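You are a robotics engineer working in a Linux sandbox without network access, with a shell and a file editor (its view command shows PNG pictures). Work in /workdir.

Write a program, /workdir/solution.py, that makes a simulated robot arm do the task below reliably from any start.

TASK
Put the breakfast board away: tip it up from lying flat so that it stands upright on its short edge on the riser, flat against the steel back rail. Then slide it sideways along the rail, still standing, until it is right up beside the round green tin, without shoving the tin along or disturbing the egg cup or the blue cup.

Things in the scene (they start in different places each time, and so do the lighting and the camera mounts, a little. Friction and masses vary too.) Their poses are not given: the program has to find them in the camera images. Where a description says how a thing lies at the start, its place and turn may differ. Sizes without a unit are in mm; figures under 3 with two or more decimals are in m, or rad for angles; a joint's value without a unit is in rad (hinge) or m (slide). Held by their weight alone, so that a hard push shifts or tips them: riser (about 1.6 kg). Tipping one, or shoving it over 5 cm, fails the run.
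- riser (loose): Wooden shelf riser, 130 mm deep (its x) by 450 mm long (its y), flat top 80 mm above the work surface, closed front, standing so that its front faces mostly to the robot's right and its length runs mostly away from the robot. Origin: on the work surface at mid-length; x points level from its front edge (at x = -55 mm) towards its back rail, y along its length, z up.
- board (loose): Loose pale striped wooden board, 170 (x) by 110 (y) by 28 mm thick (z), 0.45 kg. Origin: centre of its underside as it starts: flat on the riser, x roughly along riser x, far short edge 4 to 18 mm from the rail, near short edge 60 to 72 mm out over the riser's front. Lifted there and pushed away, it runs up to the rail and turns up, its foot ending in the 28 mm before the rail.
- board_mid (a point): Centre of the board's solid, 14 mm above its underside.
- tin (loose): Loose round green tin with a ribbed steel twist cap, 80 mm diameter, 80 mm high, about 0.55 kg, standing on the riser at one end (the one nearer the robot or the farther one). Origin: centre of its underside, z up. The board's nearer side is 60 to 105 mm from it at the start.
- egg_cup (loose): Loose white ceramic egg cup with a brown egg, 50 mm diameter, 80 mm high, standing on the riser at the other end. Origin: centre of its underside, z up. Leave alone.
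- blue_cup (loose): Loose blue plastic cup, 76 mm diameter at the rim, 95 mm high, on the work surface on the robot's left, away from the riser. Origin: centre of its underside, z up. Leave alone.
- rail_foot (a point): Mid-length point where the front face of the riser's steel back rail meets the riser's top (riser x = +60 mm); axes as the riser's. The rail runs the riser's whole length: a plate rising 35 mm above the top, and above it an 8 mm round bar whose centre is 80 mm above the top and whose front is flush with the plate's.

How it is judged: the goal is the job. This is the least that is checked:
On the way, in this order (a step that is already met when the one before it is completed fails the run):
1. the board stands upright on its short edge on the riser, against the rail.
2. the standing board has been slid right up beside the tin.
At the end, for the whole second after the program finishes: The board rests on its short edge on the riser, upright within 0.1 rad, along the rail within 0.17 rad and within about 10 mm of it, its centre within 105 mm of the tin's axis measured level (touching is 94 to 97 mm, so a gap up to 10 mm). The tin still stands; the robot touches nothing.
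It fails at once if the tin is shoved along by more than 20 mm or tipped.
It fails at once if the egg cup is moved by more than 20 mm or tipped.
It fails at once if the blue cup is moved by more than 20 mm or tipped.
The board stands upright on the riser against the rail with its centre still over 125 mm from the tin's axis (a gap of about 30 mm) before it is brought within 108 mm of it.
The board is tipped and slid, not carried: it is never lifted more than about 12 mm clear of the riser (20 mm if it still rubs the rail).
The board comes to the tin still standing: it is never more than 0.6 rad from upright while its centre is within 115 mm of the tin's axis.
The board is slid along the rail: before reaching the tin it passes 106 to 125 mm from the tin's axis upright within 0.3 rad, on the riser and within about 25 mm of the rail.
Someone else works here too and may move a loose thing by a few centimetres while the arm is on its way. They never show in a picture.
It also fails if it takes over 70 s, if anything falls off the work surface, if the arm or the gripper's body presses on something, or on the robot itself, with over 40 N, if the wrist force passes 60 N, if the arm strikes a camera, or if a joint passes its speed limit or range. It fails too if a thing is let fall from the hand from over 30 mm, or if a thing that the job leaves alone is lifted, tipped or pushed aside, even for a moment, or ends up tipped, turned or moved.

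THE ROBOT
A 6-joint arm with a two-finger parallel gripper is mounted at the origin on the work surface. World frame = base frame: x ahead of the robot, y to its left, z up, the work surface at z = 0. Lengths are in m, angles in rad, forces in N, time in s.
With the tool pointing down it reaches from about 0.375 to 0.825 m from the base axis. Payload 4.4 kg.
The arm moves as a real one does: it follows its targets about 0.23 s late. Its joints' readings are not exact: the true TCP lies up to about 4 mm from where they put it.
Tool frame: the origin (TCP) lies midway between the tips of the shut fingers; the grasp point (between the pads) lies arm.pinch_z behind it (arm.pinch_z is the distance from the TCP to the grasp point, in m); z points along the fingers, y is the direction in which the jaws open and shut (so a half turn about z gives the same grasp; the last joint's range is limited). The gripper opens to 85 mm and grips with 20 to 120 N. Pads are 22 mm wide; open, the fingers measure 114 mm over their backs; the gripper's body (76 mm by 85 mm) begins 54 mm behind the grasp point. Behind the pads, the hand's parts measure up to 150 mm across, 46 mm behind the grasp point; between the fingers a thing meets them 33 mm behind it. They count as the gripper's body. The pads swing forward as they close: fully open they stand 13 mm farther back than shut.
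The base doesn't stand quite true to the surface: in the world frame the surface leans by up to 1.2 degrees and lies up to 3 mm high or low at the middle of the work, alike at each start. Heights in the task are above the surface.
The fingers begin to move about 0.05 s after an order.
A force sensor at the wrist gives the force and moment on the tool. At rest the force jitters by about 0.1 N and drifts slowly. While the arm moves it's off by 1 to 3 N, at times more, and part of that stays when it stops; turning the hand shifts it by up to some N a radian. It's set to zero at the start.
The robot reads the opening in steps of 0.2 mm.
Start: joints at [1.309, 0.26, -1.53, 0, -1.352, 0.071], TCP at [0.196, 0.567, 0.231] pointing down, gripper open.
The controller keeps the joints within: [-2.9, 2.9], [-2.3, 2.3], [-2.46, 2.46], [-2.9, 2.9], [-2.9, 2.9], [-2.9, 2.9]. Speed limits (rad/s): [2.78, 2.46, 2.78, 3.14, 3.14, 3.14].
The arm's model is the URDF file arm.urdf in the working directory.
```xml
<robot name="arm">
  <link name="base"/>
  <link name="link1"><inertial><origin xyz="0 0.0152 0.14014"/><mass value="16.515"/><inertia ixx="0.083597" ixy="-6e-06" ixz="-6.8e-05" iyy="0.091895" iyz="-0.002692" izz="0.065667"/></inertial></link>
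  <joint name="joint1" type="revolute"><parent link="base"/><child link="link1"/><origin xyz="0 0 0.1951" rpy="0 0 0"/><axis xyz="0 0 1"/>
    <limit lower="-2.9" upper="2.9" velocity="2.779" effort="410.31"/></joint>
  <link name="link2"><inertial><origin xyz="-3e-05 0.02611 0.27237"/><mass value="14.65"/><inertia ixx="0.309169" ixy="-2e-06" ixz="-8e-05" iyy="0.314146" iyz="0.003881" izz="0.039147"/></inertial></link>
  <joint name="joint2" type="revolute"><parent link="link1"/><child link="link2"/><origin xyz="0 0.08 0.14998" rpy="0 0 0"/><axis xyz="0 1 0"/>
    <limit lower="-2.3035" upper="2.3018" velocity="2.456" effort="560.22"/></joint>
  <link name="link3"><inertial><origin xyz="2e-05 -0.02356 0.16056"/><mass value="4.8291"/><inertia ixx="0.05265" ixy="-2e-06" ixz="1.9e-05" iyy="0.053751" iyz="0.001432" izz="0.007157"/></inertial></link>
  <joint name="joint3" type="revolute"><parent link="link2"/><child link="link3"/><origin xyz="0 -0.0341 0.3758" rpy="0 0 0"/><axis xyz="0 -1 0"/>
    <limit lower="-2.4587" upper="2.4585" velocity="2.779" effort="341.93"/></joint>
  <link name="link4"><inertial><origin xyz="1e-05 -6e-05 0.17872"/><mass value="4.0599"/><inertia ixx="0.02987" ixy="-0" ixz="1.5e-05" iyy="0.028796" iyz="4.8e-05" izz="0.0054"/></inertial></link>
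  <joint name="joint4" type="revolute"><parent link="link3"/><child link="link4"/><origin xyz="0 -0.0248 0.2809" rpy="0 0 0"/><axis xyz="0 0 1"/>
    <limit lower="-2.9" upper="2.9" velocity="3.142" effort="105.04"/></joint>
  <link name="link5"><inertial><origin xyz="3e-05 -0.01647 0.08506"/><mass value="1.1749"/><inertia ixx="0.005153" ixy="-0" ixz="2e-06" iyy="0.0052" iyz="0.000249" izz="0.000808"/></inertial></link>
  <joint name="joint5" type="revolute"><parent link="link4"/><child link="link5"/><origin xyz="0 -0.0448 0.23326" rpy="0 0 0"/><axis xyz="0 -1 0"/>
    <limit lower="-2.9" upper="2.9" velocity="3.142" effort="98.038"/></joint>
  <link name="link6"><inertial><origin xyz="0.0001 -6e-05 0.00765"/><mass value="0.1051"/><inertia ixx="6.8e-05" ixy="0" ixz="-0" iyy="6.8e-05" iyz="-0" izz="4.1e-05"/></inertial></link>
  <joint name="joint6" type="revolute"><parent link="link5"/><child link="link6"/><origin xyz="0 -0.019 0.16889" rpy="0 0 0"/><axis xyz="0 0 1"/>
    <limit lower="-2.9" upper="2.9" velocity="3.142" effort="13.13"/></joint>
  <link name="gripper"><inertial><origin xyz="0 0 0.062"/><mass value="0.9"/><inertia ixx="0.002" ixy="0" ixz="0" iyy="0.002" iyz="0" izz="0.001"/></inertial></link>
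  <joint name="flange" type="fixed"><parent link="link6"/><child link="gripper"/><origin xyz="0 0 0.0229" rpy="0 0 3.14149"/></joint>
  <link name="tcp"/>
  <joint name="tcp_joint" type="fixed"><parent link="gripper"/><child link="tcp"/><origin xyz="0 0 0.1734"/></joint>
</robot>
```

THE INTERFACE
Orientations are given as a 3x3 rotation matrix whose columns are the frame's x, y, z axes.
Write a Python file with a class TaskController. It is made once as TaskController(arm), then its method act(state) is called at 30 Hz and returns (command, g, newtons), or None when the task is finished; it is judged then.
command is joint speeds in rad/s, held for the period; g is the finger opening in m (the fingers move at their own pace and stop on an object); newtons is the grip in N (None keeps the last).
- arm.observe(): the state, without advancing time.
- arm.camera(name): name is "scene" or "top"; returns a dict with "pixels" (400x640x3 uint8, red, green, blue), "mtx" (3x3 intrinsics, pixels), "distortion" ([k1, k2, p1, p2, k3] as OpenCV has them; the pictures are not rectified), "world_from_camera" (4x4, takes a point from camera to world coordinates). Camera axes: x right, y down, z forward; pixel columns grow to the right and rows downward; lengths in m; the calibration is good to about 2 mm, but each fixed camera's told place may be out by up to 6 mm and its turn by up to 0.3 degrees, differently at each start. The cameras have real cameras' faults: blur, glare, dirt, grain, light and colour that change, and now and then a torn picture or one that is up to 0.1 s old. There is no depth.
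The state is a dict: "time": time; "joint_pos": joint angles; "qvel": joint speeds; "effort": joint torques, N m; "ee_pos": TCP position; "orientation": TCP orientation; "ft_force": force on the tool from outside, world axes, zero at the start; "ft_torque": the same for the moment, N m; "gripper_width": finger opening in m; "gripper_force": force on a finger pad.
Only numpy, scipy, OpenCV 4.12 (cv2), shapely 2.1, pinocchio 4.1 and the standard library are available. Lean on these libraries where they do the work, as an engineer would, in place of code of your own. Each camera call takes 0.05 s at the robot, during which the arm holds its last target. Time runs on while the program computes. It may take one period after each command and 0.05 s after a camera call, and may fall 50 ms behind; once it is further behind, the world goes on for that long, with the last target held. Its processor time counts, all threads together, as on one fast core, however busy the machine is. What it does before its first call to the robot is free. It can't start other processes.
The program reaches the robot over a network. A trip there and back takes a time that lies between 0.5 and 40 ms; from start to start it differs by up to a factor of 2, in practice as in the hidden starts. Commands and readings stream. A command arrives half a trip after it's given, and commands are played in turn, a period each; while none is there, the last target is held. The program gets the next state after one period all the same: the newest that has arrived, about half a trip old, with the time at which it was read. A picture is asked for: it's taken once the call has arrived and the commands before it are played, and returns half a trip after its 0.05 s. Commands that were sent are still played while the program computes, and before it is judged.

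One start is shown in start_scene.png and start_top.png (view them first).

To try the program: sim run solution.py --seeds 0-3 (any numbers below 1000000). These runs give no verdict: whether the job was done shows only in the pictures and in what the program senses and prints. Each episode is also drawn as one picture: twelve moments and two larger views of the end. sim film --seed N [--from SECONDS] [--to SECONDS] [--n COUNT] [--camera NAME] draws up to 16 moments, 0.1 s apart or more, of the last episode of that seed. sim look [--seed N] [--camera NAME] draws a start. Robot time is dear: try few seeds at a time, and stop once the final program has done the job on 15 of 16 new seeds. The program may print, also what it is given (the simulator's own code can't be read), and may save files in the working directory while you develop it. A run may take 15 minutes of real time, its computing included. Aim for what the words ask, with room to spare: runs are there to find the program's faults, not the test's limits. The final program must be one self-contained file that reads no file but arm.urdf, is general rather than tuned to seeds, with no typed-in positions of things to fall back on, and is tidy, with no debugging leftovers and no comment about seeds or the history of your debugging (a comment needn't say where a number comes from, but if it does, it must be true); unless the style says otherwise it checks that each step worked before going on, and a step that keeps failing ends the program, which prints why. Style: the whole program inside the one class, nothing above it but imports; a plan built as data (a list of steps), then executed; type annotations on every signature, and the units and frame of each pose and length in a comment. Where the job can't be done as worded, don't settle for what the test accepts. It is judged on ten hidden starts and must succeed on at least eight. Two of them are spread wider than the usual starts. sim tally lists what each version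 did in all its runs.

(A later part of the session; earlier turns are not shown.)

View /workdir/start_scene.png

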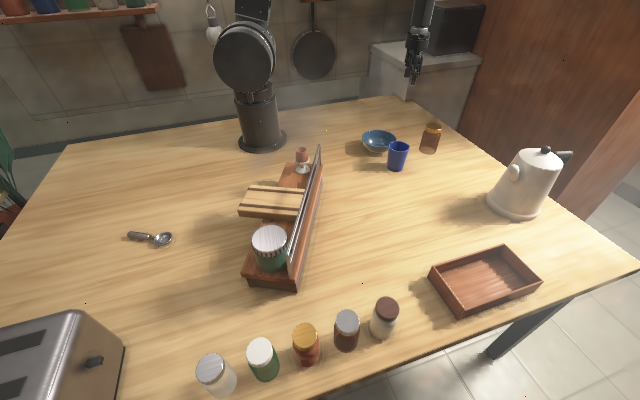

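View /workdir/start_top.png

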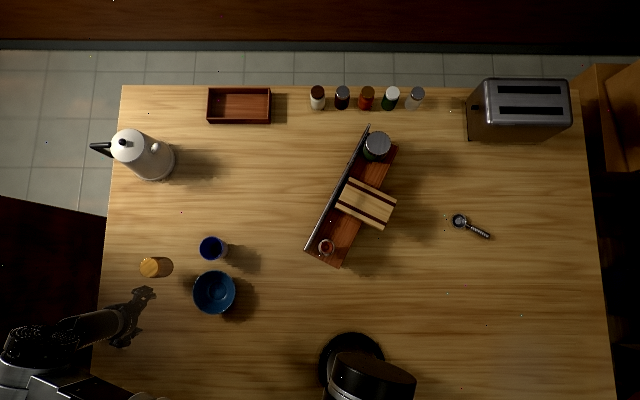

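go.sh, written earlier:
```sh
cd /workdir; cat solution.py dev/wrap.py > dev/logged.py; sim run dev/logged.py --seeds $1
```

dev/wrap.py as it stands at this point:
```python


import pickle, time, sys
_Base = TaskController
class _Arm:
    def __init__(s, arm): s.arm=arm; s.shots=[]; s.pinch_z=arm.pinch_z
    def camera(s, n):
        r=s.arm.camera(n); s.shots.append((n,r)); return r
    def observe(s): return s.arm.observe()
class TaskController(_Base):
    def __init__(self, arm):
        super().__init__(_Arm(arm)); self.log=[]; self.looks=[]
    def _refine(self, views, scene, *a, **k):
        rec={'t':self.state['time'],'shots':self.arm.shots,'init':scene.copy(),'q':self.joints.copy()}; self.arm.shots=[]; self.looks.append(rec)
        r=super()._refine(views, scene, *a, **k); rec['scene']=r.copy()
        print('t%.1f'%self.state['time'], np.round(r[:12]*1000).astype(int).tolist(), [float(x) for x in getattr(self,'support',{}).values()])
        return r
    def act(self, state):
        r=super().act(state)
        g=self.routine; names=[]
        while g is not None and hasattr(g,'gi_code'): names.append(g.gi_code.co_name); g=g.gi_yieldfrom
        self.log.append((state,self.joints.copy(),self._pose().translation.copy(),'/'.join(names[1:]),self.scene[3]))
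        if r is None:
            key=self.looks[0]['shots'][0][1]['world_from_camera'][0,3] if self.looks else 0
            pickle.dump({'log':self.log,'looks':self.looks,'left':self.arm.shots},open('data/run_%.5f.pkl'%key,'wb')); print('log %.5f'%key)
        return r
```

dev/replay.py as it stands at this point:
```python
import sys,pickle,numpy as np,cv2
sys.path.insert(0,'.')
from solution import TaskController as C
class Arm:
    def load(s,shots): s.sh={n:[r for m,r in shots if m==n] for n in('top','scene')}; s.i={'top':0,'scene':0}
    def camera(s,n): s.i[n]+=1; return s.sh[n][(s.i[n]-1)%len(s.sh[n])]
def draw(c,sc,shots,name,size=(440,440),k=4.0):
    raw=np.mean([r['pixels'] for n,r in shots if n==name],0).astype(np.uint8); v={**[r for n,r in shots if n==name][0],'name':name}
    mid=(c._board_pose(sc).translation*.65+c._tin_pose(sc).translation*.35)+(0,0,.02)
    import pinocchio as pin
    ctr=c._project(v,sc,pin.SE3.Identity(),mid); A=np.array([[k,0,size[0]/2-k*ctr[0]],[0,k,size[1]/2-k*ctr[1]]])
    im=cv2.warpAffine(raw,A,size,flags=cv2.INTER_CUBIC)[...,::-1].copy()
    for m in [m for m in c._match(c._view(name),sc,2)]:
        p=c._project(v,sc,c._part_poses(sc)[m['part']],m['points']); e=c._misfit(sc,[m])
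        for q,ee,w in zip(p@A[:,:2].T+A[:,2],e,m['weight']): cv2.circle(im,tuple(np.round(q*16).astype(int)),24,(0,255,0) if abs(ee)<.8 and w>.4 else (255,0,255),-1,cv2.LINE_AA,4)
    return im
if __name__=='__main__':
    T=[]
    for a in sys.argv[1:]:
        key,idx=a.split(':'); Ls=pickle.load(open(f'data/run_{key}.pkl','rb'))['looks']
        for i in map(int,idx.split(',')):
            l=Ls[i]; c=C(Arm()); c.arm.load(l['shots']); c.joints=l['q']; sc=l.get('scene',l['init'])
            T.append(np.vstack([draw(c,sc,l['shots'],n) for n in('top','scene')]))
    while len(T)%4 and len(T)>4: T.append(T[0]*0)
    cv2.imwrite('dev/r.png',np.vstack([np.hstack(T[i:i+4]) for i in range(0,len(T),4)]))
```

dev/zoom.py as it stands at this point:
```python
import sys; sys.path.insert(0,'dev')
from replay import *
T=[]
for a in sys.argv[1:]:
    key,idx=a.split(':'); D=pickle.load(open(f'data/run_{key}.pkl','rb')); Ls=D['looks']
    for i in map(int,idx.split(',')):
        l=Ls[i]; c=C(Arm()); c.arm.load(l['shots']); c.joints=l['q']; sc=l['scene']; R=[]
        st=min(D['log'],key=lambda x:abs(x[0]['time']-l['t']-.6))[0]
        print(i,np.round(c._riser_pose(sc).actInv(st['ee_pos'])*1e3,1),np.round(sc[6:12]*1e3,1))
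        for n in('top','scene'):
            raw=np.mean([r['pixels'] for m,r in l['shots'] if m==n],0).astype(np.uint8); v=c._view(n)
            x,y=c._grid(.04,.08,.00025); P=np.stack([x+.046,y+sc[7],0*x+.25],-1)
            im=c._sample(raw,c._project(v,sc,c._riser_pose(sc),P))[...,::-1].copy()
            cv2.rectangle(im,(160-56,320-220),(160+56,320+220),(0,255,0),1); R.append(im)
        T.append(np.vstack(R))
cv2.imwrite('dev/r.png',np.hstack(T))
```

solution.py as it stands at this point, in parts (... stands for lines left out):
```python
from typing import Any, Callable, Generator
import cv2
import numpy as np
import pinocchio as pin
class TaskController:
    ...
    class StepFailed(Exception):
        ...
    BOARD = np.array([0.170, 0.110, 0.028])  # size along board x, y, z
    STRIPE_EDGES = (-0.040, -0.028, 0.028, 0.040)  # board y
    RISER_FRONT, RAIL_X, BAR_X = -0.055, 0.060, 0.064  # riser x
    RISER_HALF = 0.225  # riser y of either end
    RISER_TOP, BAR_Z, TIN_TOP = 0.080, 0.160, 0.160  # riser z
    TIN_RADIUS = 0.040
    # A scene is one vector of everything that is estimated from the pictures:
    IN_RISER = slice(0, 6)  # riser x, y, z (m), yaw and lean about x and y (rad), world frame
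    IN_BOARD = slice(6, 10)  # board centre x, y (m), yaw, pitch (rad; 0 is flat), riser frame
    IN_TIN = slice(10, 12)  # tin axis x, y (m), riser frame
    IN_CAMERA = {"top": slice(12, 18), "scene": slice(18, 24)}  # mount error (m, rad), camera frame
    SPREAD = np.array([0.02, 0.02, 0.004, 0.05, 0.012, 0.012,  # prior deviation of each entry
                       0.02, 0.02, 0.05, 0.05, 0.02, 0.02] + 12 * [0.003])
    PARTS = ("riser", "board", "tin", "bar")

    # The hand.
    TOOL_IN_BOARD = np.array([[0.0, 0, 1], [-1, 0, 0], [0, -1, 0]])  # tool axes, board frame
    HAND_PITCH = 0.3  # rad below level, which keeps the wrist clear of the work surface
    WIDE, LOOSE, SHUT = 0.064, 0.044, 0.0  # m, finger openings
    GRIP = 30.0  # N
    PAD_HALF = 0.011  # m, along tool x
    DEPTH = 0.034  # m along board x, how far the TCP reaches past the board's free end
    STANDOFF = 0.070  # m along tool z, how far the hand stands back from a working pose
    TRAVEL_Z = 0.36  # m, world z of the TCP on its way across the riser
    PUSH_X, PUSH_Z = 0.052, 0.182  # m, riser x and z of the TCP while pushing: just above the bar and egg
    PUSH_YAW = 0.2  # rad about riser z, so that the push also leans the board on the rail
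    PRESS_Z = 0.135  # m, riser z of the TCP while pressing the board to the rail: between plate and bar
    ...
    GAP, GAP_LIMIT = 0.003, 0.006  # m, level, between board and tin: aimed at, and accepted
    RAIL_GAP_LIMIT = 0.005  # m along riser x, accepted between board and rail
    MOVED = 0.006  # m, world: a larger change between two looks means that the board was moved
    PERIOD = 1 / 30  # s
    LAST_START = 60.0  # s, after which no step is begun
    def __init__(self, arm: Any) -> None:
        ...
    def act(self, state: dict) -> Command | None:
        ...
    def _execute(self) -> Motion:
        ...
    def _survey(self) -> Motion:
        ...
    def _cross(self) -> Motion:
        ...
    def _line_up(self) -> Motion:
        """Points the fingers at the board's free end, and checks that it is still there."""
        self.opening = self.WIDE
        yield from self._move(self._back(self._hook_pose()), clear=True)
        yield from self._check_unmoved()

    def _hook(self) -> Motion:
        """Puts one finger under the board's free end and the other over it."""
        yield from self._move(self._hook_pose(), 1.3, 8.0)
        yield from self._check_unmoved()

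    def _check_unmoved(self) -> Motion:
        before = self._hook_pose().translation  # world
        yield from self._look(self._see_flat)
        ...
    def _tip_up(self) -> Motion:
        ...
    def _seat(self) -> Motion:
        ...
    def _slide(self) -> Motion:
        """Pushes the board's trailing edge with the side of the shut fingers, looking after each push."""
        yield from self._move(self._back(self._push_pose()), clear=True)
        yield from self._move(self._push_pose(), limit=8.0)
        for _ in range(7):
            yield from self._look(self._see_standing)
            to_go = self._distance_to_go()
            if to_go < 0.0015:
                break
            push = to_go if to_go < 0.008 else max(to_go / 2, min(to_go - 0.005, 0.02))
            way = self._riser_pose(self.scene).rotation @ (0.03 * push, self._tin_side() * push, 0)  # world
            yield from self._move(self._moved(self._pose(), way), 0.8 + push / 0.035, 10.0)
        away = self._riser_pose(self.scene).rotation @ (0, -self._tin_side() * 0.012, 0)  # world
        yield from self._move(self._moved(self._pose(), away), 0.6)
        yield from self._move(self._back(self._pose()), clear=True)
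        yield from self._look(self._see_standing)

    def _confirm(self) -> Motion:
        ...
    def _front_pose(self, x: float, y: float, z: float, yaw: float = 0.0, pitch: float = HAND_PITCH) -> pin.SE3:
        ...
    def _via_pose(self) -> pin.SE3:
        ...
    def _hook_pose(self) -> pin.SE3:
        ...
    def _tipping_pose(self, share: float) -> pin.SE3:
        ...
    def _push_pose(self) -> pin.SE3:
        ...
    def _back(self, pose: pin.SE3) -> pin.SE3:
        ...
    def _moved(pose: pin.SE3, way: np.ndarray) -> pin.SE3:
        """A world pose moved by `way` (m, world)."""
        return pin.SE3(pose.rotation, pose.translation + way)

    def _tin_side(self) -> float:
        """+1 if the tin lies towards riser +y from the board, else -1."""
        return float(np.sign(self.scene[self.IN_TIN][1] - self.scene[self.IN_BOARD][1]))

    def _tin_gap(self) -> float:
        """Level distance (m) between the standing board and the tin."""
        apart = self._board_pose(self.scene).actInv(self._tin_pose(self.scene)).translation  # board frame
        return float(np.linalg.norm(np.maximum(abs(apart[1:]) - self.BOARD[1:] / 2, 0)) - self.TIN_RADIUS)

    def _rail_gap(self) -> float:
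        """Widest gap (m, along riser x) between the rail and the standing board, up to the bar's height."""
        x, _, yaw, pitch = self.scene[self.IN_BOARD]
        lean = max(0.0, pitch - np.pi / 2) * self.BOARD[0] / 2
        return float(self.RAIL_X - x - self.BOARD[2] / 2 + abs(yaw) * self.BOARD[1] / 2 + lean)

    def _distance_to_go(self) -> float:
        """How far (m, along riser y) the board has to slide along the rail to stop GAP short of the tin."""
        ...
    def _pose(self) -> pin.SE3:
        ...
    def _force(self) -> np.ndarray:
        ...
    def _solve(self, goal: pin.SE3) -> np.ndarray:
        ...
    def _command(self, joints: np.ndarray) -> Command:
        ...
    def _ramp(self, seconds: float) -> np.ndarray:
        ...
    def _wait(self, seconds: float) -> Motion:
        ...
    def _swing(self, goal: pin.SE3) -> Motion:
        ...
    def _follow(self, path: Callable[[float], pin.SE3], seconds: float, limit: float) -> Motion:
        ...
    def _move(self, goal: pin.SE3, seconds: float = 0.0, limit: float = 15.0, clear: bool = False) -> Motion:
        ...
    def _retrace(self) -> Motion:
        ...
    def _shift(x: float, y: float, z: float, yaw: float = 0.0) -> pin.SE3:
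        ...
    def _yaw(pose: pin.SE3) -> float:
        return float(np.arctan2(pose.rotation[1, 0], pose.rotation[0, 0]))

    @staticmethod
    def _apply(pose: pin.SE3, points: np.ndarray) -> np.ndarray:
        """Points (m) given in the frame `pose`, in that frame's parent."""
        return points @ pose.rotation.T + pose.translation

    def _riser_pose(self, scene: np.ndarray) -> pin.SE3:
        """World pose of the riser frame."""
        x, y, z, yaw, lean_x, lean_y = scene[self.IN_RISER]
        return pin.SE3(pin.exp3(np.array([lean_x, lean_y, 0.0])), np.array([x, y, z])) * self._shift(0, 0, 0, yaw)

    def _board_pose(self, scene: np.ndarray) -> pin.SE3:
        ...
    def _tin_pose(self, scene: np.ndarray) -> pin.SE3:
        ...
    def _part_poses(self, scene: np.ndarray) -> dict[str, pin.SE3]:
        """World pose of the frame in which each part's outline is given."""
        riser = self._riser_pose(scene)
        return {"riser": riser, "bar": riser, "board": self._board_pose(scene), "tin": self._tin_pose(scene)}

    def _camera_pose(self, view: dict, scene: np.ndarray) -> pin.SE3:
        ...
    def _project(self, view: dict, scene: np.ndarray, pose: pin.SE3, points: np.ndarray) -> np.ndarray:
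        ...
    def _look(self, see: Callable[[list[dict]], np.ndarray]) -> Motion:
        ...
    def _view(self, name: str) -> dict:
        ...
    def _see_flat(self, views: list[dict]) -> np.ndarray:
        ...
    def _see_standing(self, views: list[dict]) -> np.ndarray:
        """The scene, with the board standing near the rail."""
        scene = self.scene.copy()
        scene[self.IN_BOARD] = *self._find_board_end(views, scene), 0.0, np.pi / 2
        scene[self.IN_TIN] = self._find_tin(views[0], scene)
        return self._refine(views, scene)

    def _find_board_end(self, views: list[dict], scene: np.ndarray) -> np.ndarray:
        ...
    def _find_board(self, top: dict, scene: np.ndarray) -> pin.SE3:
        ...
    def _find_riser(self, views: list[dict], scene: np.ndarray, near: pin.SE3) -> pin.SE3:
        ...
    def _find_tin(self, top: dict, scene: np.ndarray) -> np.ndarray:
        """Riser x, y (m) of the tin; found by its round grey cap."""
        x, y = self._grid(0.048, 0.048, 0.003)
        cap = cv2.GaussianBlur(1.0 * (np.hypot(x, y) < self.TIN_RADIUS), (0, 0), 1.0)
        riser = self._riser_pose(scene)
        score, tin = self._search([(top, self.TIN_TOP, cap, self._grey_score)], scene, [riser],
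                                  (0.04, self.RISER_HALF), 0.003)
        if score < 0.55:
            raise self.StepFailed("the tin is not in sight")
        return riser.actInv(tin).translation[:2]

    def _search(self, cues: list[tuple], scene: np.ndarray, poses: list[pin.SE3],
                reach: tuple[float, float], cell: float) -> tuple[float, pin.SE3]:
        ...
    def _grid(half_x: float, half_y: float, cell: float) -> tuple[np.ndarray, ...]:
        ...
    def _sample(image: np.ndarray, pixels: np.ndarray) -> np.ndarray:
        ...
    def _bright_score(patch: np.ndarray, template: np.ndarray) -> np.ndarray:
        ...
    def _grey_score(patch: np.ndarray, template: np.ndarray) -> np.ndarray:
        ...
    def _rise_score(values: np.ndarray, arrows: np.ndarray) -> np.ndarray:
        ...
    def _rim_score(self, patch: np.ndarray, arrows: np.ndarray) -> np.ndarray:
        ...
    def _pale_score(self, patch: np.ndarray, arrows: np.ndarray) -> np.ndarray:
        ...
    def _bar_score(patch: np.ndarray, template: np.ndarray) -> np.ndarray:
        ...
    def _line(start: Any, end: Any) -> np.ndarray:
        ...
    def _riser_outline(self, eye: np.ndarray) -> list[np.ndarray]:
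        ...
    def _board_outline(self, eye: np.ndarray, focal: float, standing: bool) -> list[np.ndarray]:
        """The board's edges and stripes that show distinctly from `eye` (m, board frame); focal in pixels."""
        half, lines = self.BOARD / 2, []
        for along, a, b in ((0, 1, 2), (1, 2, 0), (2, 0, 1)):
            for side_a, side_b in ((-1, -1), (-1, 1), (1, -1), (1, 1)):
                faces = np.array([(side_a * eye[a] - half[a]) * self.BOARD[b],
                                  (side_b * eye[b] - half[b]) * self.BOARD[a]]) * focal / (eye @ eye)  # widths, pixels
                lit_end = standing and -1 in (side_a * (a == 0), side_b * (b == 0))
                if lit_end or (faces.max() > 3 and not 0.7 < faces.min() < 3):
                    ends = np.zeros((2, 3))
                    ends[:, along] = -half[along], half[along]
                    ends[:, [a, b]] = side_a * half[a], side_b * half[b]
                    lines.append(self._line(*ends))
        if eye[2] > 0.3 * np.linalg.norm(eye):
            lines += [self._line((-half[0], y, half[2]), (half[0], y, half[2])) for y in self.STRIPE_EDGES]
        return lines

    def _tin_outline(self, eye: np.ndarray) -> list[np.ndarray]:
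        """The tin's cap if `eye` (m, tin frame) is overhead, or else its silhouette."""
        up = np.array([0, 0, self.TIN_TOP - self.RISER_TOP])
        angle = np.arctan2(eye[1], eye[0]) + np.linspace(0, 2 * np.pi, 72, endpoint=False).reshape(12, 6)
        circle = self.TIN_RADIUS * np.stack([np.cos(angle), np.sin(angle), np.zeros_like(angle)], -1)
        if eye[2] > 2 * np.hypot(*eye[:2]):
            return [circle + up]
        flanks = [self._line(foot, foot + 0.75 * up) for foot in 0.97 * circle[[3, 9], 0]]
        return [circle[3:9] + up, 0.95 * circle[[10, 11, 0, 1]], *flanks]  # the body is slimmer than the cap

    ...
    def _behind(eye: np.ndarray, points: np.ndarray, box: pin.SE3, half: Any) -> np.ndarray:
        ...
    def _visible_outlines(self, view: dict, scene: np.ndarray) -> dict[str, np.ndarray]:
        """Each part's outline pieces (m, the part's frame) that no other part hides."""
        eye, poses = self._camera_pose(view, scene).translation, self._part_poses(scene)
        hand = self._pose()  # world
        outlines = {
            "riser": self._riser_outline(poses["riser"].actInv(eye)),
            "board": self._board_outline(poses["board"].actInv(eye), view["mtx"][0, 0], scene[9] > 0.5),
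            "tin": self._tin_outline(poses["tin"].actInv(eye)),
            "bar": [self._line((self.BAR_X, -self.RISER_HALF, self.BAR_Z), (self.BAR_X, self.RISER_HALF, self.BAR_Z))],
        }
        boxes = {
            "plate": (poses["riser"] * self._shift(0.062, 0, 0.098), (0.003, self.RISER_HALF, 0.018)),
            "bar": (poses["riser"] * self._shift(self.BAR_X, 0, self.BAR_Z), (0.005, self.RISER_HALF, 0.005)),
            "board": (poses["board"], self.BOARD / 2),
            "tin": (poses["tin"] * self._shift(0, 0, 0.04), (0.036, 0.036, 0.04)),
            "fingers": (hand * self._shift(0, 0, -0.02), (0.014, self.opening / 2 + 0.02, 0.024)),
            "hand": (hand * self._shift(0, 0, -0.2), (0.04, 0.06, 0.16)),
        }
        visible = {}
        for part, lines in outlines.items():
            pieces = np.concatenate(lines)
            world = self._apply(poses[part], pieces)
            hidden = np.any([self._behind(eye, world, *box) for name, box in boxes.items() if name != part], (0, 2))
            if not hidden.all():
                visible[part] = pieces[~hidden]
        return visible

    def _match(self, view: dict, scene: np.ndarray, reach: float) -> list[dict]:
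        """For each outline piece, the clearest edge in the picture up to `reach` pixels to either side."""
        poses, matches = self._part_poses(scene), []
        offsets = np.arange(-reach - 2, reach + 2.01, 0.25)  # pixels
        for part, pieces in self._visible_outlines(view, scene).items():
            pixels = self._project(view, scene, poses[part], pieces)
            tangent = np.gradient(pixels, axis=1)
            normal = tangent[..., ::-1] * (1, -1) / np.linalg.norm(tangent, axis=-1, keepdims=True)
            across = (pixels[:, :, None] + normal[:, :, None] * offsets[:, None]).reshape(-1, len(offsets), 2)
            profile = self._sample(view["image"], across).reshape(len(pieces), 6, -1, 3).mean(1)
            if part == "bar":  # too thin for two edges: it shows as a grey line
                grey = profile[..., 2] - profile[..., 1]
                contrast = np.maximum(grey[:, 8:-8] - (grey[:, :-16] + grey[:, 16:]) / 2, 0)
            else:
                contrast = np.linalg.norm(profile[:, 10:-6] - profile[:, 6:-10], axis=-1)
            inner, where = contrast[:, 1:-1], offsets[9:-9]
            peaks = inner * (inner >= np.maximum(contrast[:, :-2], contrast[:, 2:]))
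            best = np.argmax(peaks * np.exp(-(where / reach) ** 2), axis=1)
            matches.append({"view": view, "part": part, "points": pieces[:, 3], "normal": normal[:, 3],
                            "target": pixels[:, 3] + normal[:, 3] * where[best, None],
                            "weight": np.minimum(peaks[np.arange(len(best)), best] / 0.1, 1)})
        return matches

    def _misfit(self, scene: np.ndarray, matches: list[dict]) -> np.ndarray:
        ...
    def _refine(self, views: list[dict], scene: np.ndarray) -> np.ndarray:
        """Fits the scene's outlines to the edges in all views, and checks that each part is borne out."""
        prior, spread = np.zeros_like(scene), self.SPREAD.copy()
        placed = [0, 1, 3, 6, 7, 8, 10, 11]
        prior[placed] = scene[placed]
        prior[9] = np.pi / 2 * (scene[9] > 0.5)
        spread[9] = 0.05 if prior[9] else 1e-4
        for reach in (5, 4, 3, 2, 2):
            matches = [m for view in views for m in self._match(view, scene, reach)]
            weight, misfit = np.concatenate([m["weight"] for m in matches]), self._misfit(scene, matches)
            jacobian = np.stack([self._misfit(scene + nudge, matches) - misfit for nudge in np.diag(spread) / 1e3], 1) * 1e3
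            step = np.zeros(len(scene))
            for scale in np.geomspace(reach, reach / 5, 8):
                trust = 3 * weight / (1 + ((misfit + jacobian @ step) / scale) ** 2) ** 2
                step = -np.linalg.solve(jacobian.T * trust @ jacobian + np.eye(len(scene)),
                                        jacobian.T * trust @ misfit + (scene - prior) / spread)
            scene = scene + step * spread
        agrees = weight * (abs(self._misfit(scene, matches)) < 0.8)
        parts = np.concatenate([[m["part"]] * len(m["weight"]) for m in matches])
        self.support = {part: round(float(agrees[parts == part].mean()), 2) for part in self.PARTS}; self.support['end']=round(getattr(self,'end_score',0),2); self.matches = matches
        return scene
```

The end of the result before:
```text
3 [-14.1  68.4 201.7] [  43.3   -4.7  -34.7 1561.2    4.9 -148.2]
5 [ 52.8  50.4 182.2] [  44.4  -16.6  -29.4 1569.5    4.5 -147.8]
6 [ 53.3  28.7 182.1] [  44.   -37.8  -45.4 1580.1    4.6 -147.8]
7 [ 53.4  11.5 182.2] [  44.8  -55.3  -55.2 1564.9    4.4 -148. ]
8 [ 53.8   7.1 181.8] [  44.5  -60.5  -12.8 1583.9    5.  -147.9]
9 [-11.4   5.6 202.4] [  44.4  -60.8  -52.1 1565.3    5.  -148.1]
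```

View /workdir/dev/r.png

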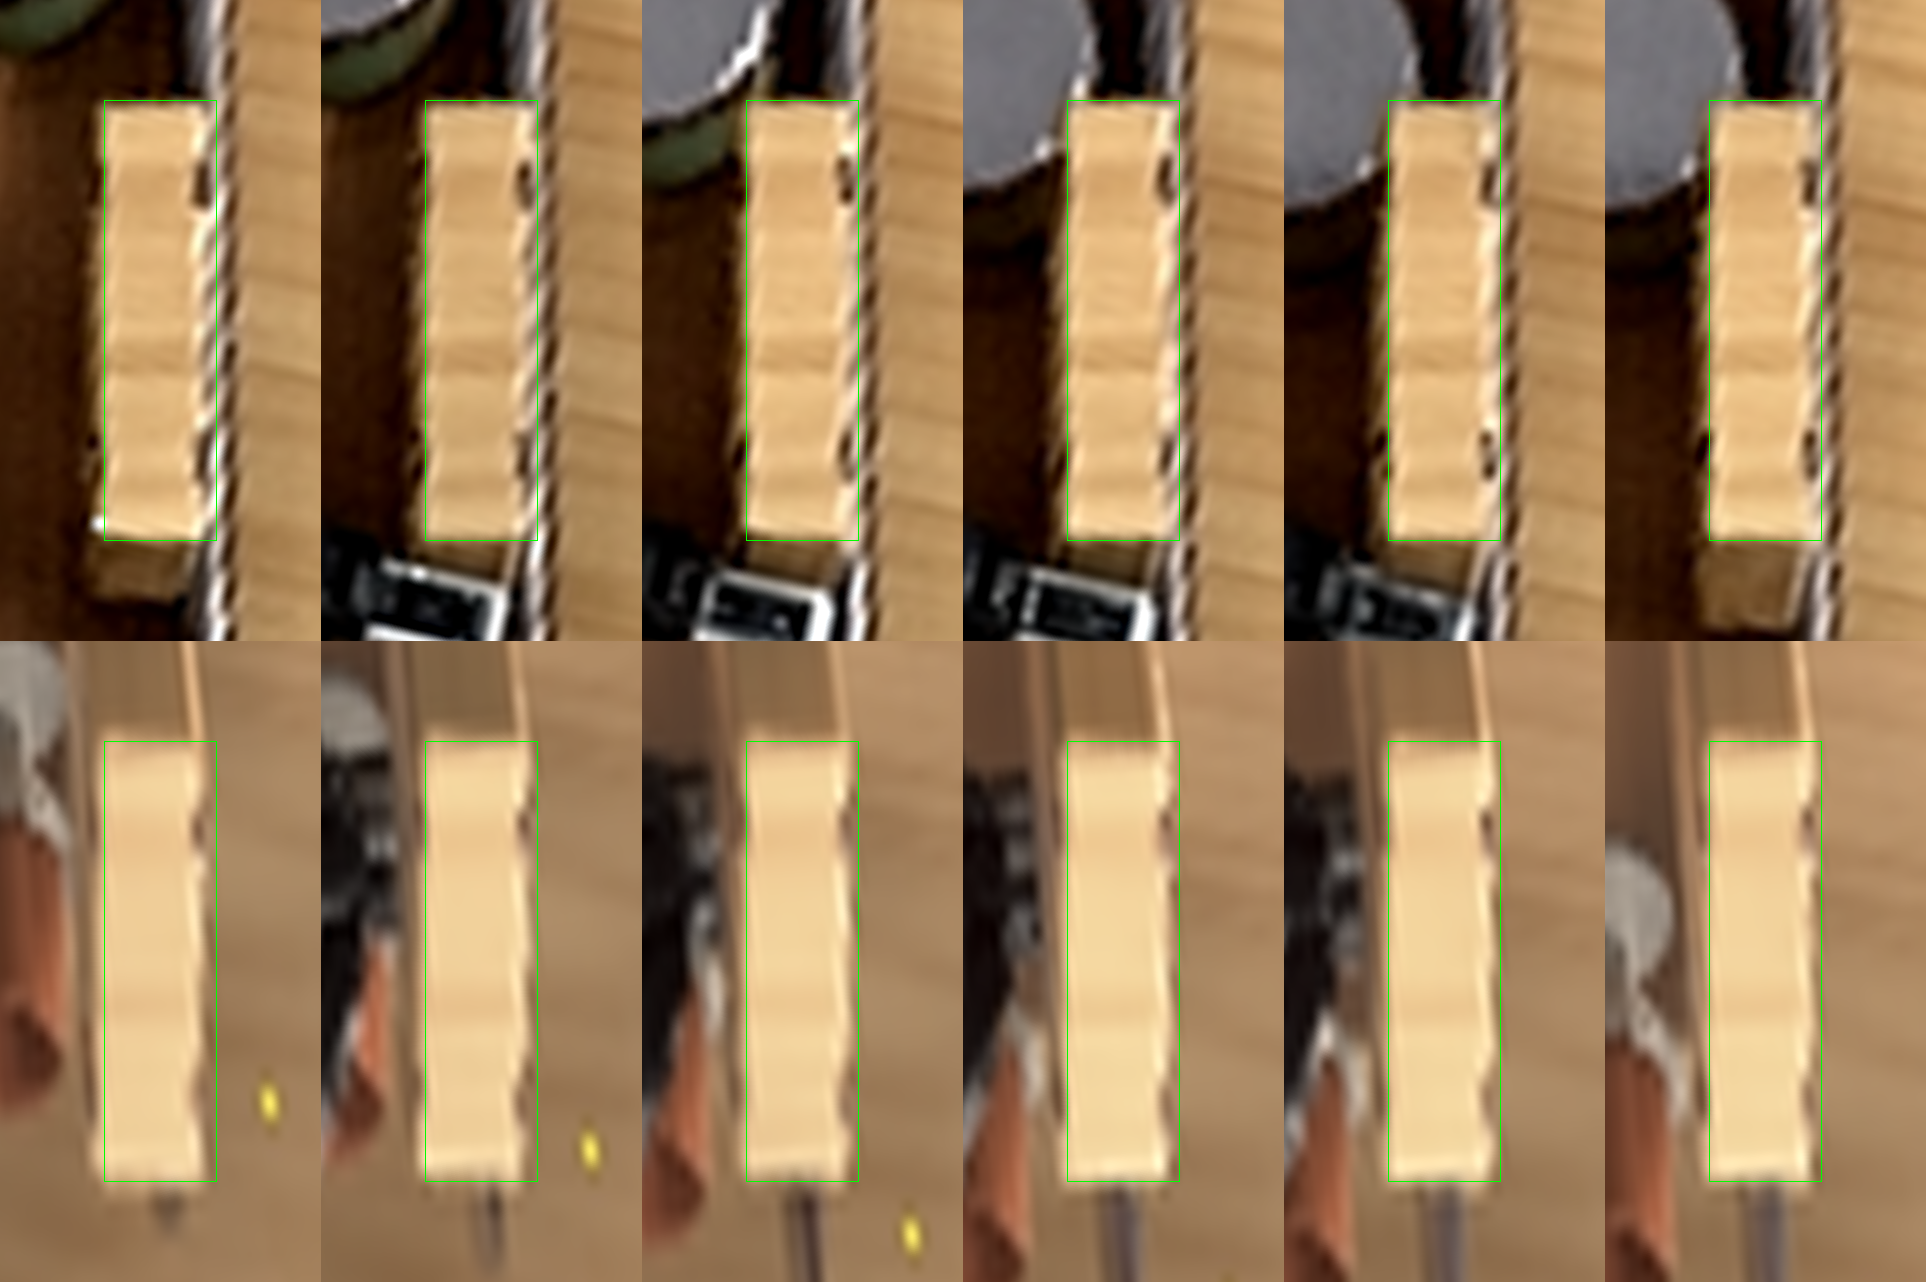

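```bash
cd /workdir; python3 - <<'E'
s=open('solution.py').read()
def rep(a,b):
    global s
    assert a in s,a
    s=s.replace(a,b)
rep('''        yield from self._check_unmoved()

    def _hook''','''        yield from self._check_unmoved(self._see_flat)

    def _hook''')
rep('''        yield from self._check_unmoved()

    def _check_unmoved(self) -> Motion:
        before = self._hook_pose().translation  # world
        yield from self._look(self._see_flat)
''','''        yield from self._check_unmoved(lambda views: self._refine(views, self.scene))

    def _check_unmoved(self, see: Callable[[list[dict]], np.ndarray]) -> Motion:
        before = self._hook_pose().translation  # world
        yield from self._look(see)
''')
rep("(0.03 * push, self","(0.01 * push, self")
a=s.index("    def _tin_gap"); b=s.index("    def _rail_gap")
s=s[:a]+'''    def _tin_gap(self) -> float:
        """Level distance (m) between the tin and the board standing at the rail."""
        tin_x, tin_y = self.scene[self.IN_TIN]
        across = max(0.0, self.RAIL_X - self.BOARD[2] - tin_x)
        along = abs(tin_y - self.scene[self.IN_BOARD][1]) - self.BOARD[1] / 2
        return float(np.hypot(across, along) - self.TIN_RADIUS)

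'''+s[b:]
rep('''        scene = self.scene.copy()
        scene[self.IN_BOARD] = *self._find_board_end(views, scene), 0.0, np.pi / 2
''','''        try:
            return self._see_on_riser(views, self.scene.copy())
        except self.StepFailed:  # the riser itself may have been moved
            scene = self.scene.copy()
            riser = self._find_riser(views, scene, self._shift(*scene[:2], 0, scene[3]))
            scene[self.IN_RISER] = *riser.translation, self._yaw(riser), 0.0, 0.0
            return self._see_on_riser(views, scene)

    def _see_on_riser(self, views: list[dict], scene: np.ndarray) -> np.ndarray:
        """The scene, with the standing board and the tin found afresh on the given riser."""
        scene[self.IN_BOARD] = *self._find_board_end(views, scene), 0.0, np.pi / 2
''')
rep('''                lit_end = standing and -1 in (side_a * (a == 0), side_b * (b == 0))
                if lit_end or (faces.max() > 3 and not 0.7 < faces.min() < 3):
''','''                upper_end = standing and -1 in (side_a * (a == 0), side_b * (b == 0))
                if not upper_end and faces.max() > 3 and not 0.7 < faces.min() < 3:
''')
rep('''    def _tin_outline(''','''    def _end_outline(self) -> list[np.ndarray]:
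        """Edges (m, board frame) of the standing board's upper end, all one way round, less the stripes."""
        x, y, z = -self.BOARD / 2
        spans = ((y, -0.043), (-0.025, 0.025), (0.043, -y))  # board y
        half = [self._line((x, start, z), (x, end, z)) for start, end in spans] + [self._line((x, -y, z), (x, -y, -z))]
        return half + [line * (1, -1, -1) for line in half]

    def _tin_outline(''')
rep('''        return {"riser": riser, "bar": riser, "board": self._board_pose(scene), "tin": self._tin_pose(scene)}''','''        return {"riser": riser, "bar": riser, "board": board, "end": board, "tin": self._tin_pose(scene)}''')
rep('''        riser = self._riser_pose(scene)
        return {"riser"''','''        riser, board = self._riser_pose(scene), self._board_pose(scene)
        return {"riser"''')
rep('''        hand = self._pose()  # world
''','''        hand, standing = self._pose(), self._is_standing(scene)  # world
''')
rep("scene[9] > 0.5),","standing),\n            \"end\": self._end_outline() if standing else [],")
rep('''            pieces = np.concatenate(lines)
            world = self._apply(poses[part], pieces)
            hidden = np.any([self._behind(eye, world, *box) for name, box in boxes.items() if name != part], (0, 2))
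''','''            pieces = np.concatenate([np.empty((0, 6, 3)), *lines])
            world, owner = self._apply(poses[part], pieces), "board" if part == "end" else part
            hidden = np.any([self._behind(eye, world, *box) for name, box in boxes.items() if name != owner], (0, 2))
''')
rep('''            else:
                contrast = np.linalg''','''            elif part == "end":  # lit from above, so brighter than what lies around it
                contrast = np.maximum(profile[:, 11:-5, 0] - profile[:, 5:-11, 0], 0)
            else:
                contrast = np.linalg''')
rep('''    def _riser_pose(self''','''    def _is_standing(self, scene: np.ndarray) -> bool:
        return bool(scene[self.IN_BOARD][3] > np.pi / 4)

    def _riser_pose(self''')
rep("(scene[9] > 0.5)","self._is_standing(scene)")
rep('''    PARTS = ("riser", "board", "tin", "bar")
''','')
a=s.index("        self.support =")
s=s[:a]+'''        self.support = {}
        for thing, own in (("riser", ("riser", "bar")), ("board", ("board", "end")), ("tin", ("tin",))):
            seen = agrees[np.isin(parts, own)]
            self.support[thing] = round(float(seen.mean()), 2)
            if len(seen) < 6 or seen.mean() < 0.5:
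                raise self.StepFailed(f"the pictures do not show the {thing} where it should be")
        return scene
'''
open('solution.py','w').write(s)
s=open('dev/wrap.py').read()
s=s.replace("pickle.dump({'log':self.log,'looks':self.looks,'left':self.arm.shots},open('data/run_%.5f.pkl'%key,'wb'))","[pickle.dump(l.pop('shots'),open('data/shots_%.5f_%d.pkl'%(key,i),'wb')) for i,l in enumerate(self.looks)]; pickle.dump({'log':self.log,'looks':self.looks},open('data/run_%.5f.pkl'%key,'wb'))")
s=s.replace("'shots':self.arm.shots,","'shots':self.arm.shots[-8:],'open':self.opening,").replace("self.arm.shots=[]; self.looks","self.looks")
s=s.replace("        r=super()._refine(views, scene, *a, **k); rec","        try: r=super()._refine(views, scene, *a, **k)\n        except Exception as e: print('  look failed',e,getattr(self,'support','')); raise\n        rec")
s=s.replace("values()])","values()], round(getattr(self,'end_score',0),2))")
open('dev/wrap.py','w').write(s)
s=open('dev/replay.py').read()
s=s.replace("def draw(","""def load(key):
    D=pickle.load(open(f'data/run_{key}.pkl','rb'))
    for i,l in enumerate(D['looks']):
        if 'shots' not in l: l['shots']=pickle.load(open(f'data/shots_{key}_{i}.pkl','rb'))
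    return D
def draw(""").replace("Ls=pickle.load(open(f'data/run_{key}.pkl','rb'))['looks']","Ls=load(key)['looks']").replace("c.joints=l['q'];","c.joints=l['q']; c.opening=l.get('open',0);")
open('dev/replay.py','w').write(s)
s=open('dev/zoom.py').read().replace("D=pickle.load(open(f'data/run_{key}.pkl','rb'))","D=load(key)")
open('dev/zoom.py','w').write(s)
E
cat > dev/refit.py <<'E'
import sys; sys.path.insert(0,'dev')
from replay import *
for key in sys.argv[1:]:
    print(key)
    for i,l in enumerate(load(key)['looks']):
        c=C(Arm()); c.arm.load(l['shots']); c.joints=l['q']; c.opening=l.get('open',0); V=[c._view(n) for n in('top','scene')]; c.scene=l['init'].copy()
        if l['init'][9]<.5: continue
        try: r=c._see_standing(V); print(i,np.round(r[:12]*1e3).astype(int),getattr(c,'support',''),'rail %.1f tin %.1f'%(setattr(c,'scene',r) or c._rail_gap()*1e3,c._tin_gap()*1e3))
        except C.StepFailed as e: print(i,e,getattr(c,'support',''))
E
python3 dev/refit.py 0.33511
```

```text
0.33511
3 [ 482   60   -1 1361    7    1   40  -10   19 1557    5 -148] {'riser': 0.96, 'board': 0.54, 'tin': 0.96} rail 7.3 tin 47.4
4 [ 482   60   -1 1361    6    0   40  -10   17 1560    5 -148] {'riser': 0.92, 'board': 0.5, 'tin': 0.96} rail 7.2 tin 47.4
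5 [ 482   60   -1 1361    6    1   41  -22   20 1552    5 -148] {'riser': 0.97, 'board': 0.57, 'tin': 0.96} rail 6.3 tin 36.3
6 [ 482   60   -1 1361    6   -1   43  -23   41 1518    5 -148] {'riser': 0.97, 'board': 0.56, 'tin': 0.96} rail 5.0 tin 34.9
7 [ 482   60   -1 1362    3    1   45  -63  -91 1581    5 -147] {'riser': 0.9, 'board': 0.51, 'tin': 0.86} rail 6.8 tin -0.1
8 the pictures do not show the board where it should be {'riser': 0.91, 'board': 0.43}
9 [ 483   60   -1 1362    6   -3   39  -70   14 1568    5 -148] {'riser': 0.95, 'board': 0.52, 'tin': 0.95} rail 7.4 tin -4.7
```

```bash
cd /workdir; sed -i 's/np.maximum(profile\[:, 11:-5, 0\] - profile\[:, 5:-11, 0\], 0)/np.maximum(profile[:, 5:-11, 0] - profile[:, 11:-5, 0], 0)/' solution.py; python3 dev/refit.py 0.33511; bash dev/go.sh 0-2,4 2>&1 || true
```

```text
0.33511
3 [ 482   60   -1 1361    7    0   44   -5    7 1566    5 -148] {'riser': 0.96, 'board': 0.87, 'tin': 0.96} rail 2.5 tin 52.5
4 [ 482   60   -1 1361    5    2   42   -4    9 1579    5 -148] {'riser': 0.91, 'board': 0.81, 'tin': 0.96} rail 5.0 tin 53.1
5 [ 482   60   -1 1361    5    3   41  -16    5 1609    5 -148] {'riser': 0.96, 'board': 0.7, 'tin': 0.96} rail 8.7 tin 41.1
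6 [ 482   60   -1 1362    6    2   46  -38   -3 1564    5 -148] {'riser': 0.97, 'board': 0.79, 'tin': 0.96} rail 0.5 tin 20.9
7 [ 482   60   -1 1365    0    3   42  -55   -8 1609    4 -148] {'riser': 0.9, 'board': 0.83, 'tin': 0.96} rail 8.1 tin 6.7
8 [ 482   60   -1 1364    2    2   44  -60   -7 1586    5 -148] {'riser': 0.91, 'board': 0.91, 'tin': 0.95} rail 4.0 tin 2.7
9 [ 482   60   -1 1362    4   -3   42  -61   -1 1595    5 -148] {'riser': 0.94, 'board': 0.76, 'tin': 0.95} rail 5.8 tin 1.7
seed 0: ran (40.47 s, 0.55 s of it while the program computed)
  peaks (forces smoothed over 0.04 s; joint_speed as a share of its limit): {'wrist_N': 5.28, 'joint_speed': 0.38}
  printed:
    t0.4 [535, 9, 0, 1103, 14, 5, -33, 13, 33, 0, 11, -166] [0.9, 0.96, 0.9] 0
    t7.4 [536, 9, 0, 1104, 15, 3, -33, 14, 31, 0, 11, -165] [0.9, 0.95, 0.87] 0
    t9.7 [538, 8, 1, 1103, 17, 4, -33, 16, 35, 0, 11, -162] [0.89, 0.94, 0.95] 0
    t23.0 [536, 10, 1, 1103, 17, -2, 45, 16, -1, 1566, 11, -166] [0.89, 0.89, 0.82] 1.38
    t25.1 [536, 10, 1, 1103, 18, 0, 48, 17, 5, 1538, 11, -165] [0.91, 0.86, 1.0] 1.41
    t28.0 [535, 10, 2, 1105, 15, 2, 45, -11, 4, 1565, 10, -166] [0.87, 0.92, 0.96] 1.45
    t30.6 [538, 9, 2, 1105, 14, 1, 45, -41, 5, 1577, 10, -164] [0.92, 0.91, 0.96] 1.44
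    t32.7 [536, 9, 2, 1106, 12, 1, 45, -62, 5, 1565, 12, -165] [0.95, 0.81, 0.9] 1.35
    t34.5 [537, 8, 1, 1105, 13, 4, 46, -65, 1, 1555, 12, -164] [0.93, 0.87, 0.9] 1.29
    t36.3 [536, 9, 2, 1106, 11, 0, 46, -74, 10, 1558, 12, -165] [0.94, 0.93, 0.89] 1.33
    t38.5 [537, 9, 2, 1105, 12, -2, 46, -73, 11, 1566, 12, -164] [0.94, 0.91, 0.89] 1.32
    Done: the board stands 1.7 mm from the tin and 1.1 mm from the rail.
    log 0.32832
seed 1: ran (37.53 s, 0.65 s of it while the program computed)
  peaks (forces smoothed over 0.04 s; joint_speed as a share of its limit): {'wrist_N': 8.97, 'joint_speed': 0.36}
  printed:
    t0.4 [613, 158, -5, 1530, 12, -3, -38, -2, -15, 0, 3, 154] [0.91, 0.96, 1.0] 0
    t7.0 [613, 157, -5, 1530, 13, -3, -38, -2, -14, 0, 3, 154] [0.9, 0.96, 1.0] 0
    t9.4 [613, 157, -4, 1529, 11, -4, -38, -2, -13, 0, 3, 154] [0.88, 0.95, 1.0] 0
    t22.6 [612, 157, -3, 1525, 7, -8, 41, -5, -1, 1547, 2, 152] [0.85, 0.89, 0.94] 1.19
    t24.7 [612, 156, -3, 1529, 7, -4, 42, -4, -4, 1543, 4, 153] [0.92, 0.94, 0.88] 1.26
    t27.3 [612, 157, -3, 1529, 5, 0, 44, 29, -30, 1554, 3, 154] [0.95, 0.79, 1.0] 1.08
    t29.5 [613, 156, -3, 1529, 7, 1, 44, 50, -33, 1548, 3, 154] [0.91, 0.87, 1.0] 1.03
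    t31.5 [612, 156, -3, 1530, 6, 0, 44, 62, -32, 1552, 3, 155] [0.9, 0.8, 1.0] 0.95
    t33.3 [612, 156, -3, 1529, 6, -1, 44, 67, -32, 1552, 3, 153] [0.88, 0.76, 0.91] 0.87
    t35.5 [612, 157, -3, 1528, 5, -1, 44, 67, -24, 1550, 3, 155] [0.86, 0.72, 0.91] 0.88
    Done: the board stands 3.3 mm from the tin and 3.8 mm from the rail.
    log 0.31069
seed 2: ran (42.09 s, 0.64 s of it while the program computed)
  peaks (forces smoothed over 0.04 s; joint_speed as a share of its limit): {'wrist_N': 6.17, 'joint_speed': 0.39}
  printed:
    t0.4 [495, -102, -2, 1140, 18, -6, -35, 7, -61, 0, 14, -176] [0.97, 0.98, 0.64] 0
    t7.6 [494, -102, -2, 1140, 16, -6, -35, 6, -62, 0, 14, -177] [0.99, 0.96, 0.73] 0
    t10.0 [495, -103, -2, 1140, 12, -2, -35, 7, -57, 0, 14, -175] [0.94, 0.96, 0.77] 0
    t23.2 [495, -102, -2, 1140, 14, -2, 44, 3, 6, 1575, 14, -174] [0.98, 0.72, 0.68] 1.28
    t25.3 [494, -102, -2, 1140, 16, 1, 44, 3, 9, 1571, 14, -175] [0.97, 0.73, 0.73] 1.33
    t28.1 [493, -101, -1, 1140, 15, 3, 48, -28, -22, 1551, 14, -175] [0.96, 0.79, 0.81] 1.32
    t30.5 [491, -102, -1, 1139, 7, 7, 49, -56, -43, 1548, 14, -178] [0.93, 0.78, 0.7] 1.25
    t32.6 [496, -104, -1, 1141, 3, 2, 45, -72, 10, 1562, 13, -173] [0.88, 0.78, 0.79] 1.22
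    t34.4 [497, -105, -1, 1141, 0, 4, 44, -74, 6, 1577, 16, -171] [0.9, 0.74, 0.83] 1.25
    t36.2 [498, -105, -1, 1141, 2, 4, 45, -76, 7, 1570, 14, -172] [0.9, 0.71, 0.77] 1.25
    t37.9 [497, -105, -1, 1141, 1, 3, 45, -79, 9, 1567, 13, -172] [0.9, 0.76, 0.81] 1.23
    t40.1 [497, -105, -1, 1141, 4, 2, 45, -78, 10, 1570, 15, -171] [0.93, 0.81, 0.94] 1.18
    Done: the board stands 1.7 mm from the tin and 1.7 mm from the rail.
    log 0.32208
seed 4: ran (52.54 s, 0.61 s of it while the program computed)
  peaks (forces smoothed over 0.04 s; joint_speed as a share of its limit): {'wrist_N': 10.34, 'joint_speed': 0.39}
  printed:
    t0.4 [584, -46, -2, 1137, 14, 3, -35, -4, -49, 0, 18, 147] [0.88, 0.93, 1.0] 0
    t7.4 [584, -46, -2, 1137, 15, 2, -35, -4, -48, 0, 18, 146] [0.85, 0.94, 1.0] 0
    t9.8 [584, -46, -2, 1137, 15, 2, -35, -4, -47, 0, 18, 147] [0.85, 0.91, 1.0] 0
    t22.9 [583, -45, -2, 1140, 12, -2, 45, -9, 1, 1564, 18, 145] [0.85, 0.87, 1.0] 1.42
    t25.0 [583, -46, -1, 1142, 10, -3, 42, -10, -17, 1587, 18, 144] [0.8, 0.94, 0.92] 1.41
    t27.5 [583, -45, -1, 1139, 13, 1, 43, 17, -19, 1589, 18, 147] [0.75, 0.92, 1.0] 1.37
    t29.6 [583, -45, -1, 1138, 14, 4, 43, 37, -20, 1594, 18, 147] [0.83, 0.92, 0.91] 1.36
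    t31.5 [583, -46, -1, 1138, 14, 4, 43, 48, -22, 1589, 19, 147] [0.85, 0.95, 0.9] 1.38
    t33.2 [583, -46, -1, 1137, 14, 4, 43, 51, -18, 1596, 18, 146] [0.86, 0.94, 0.89] 1.36
    t35.5 [584, -46, -2, 1137, 15, 3, 43, 52, -12, 1596, 18, 147] [0.85, 0.85, 0.9] 1.36
    t43.6 [584, -45, -1, 1137, 14, 3, 44, 51, -8, 1597, 19, 147] [0.84, 0.85, 0.7] 1.36
    Could not leave it against the rail: it is 5 mm off the rail.
    t50.6 [584, -45, -1, 1137, 15, 2, 44, 51, -9, 1595, 18, 148] [0.85, 0.85, 0.7] 1.35
    Done: the board stands 3.5 mm from the tin and 4.8 mm from the rail.
    log 0.31173
seed 0 drawn, picture: /workdir/pics/film_21_0.png
seed 1 drawn, picture: /workdir/pics/film_21_1.png
seed 2 drawn, picture: /workdir/pics/film_21_2.png
seed 4 drawn, picture: /workdir/pics/film_21_4.png
4 run
```

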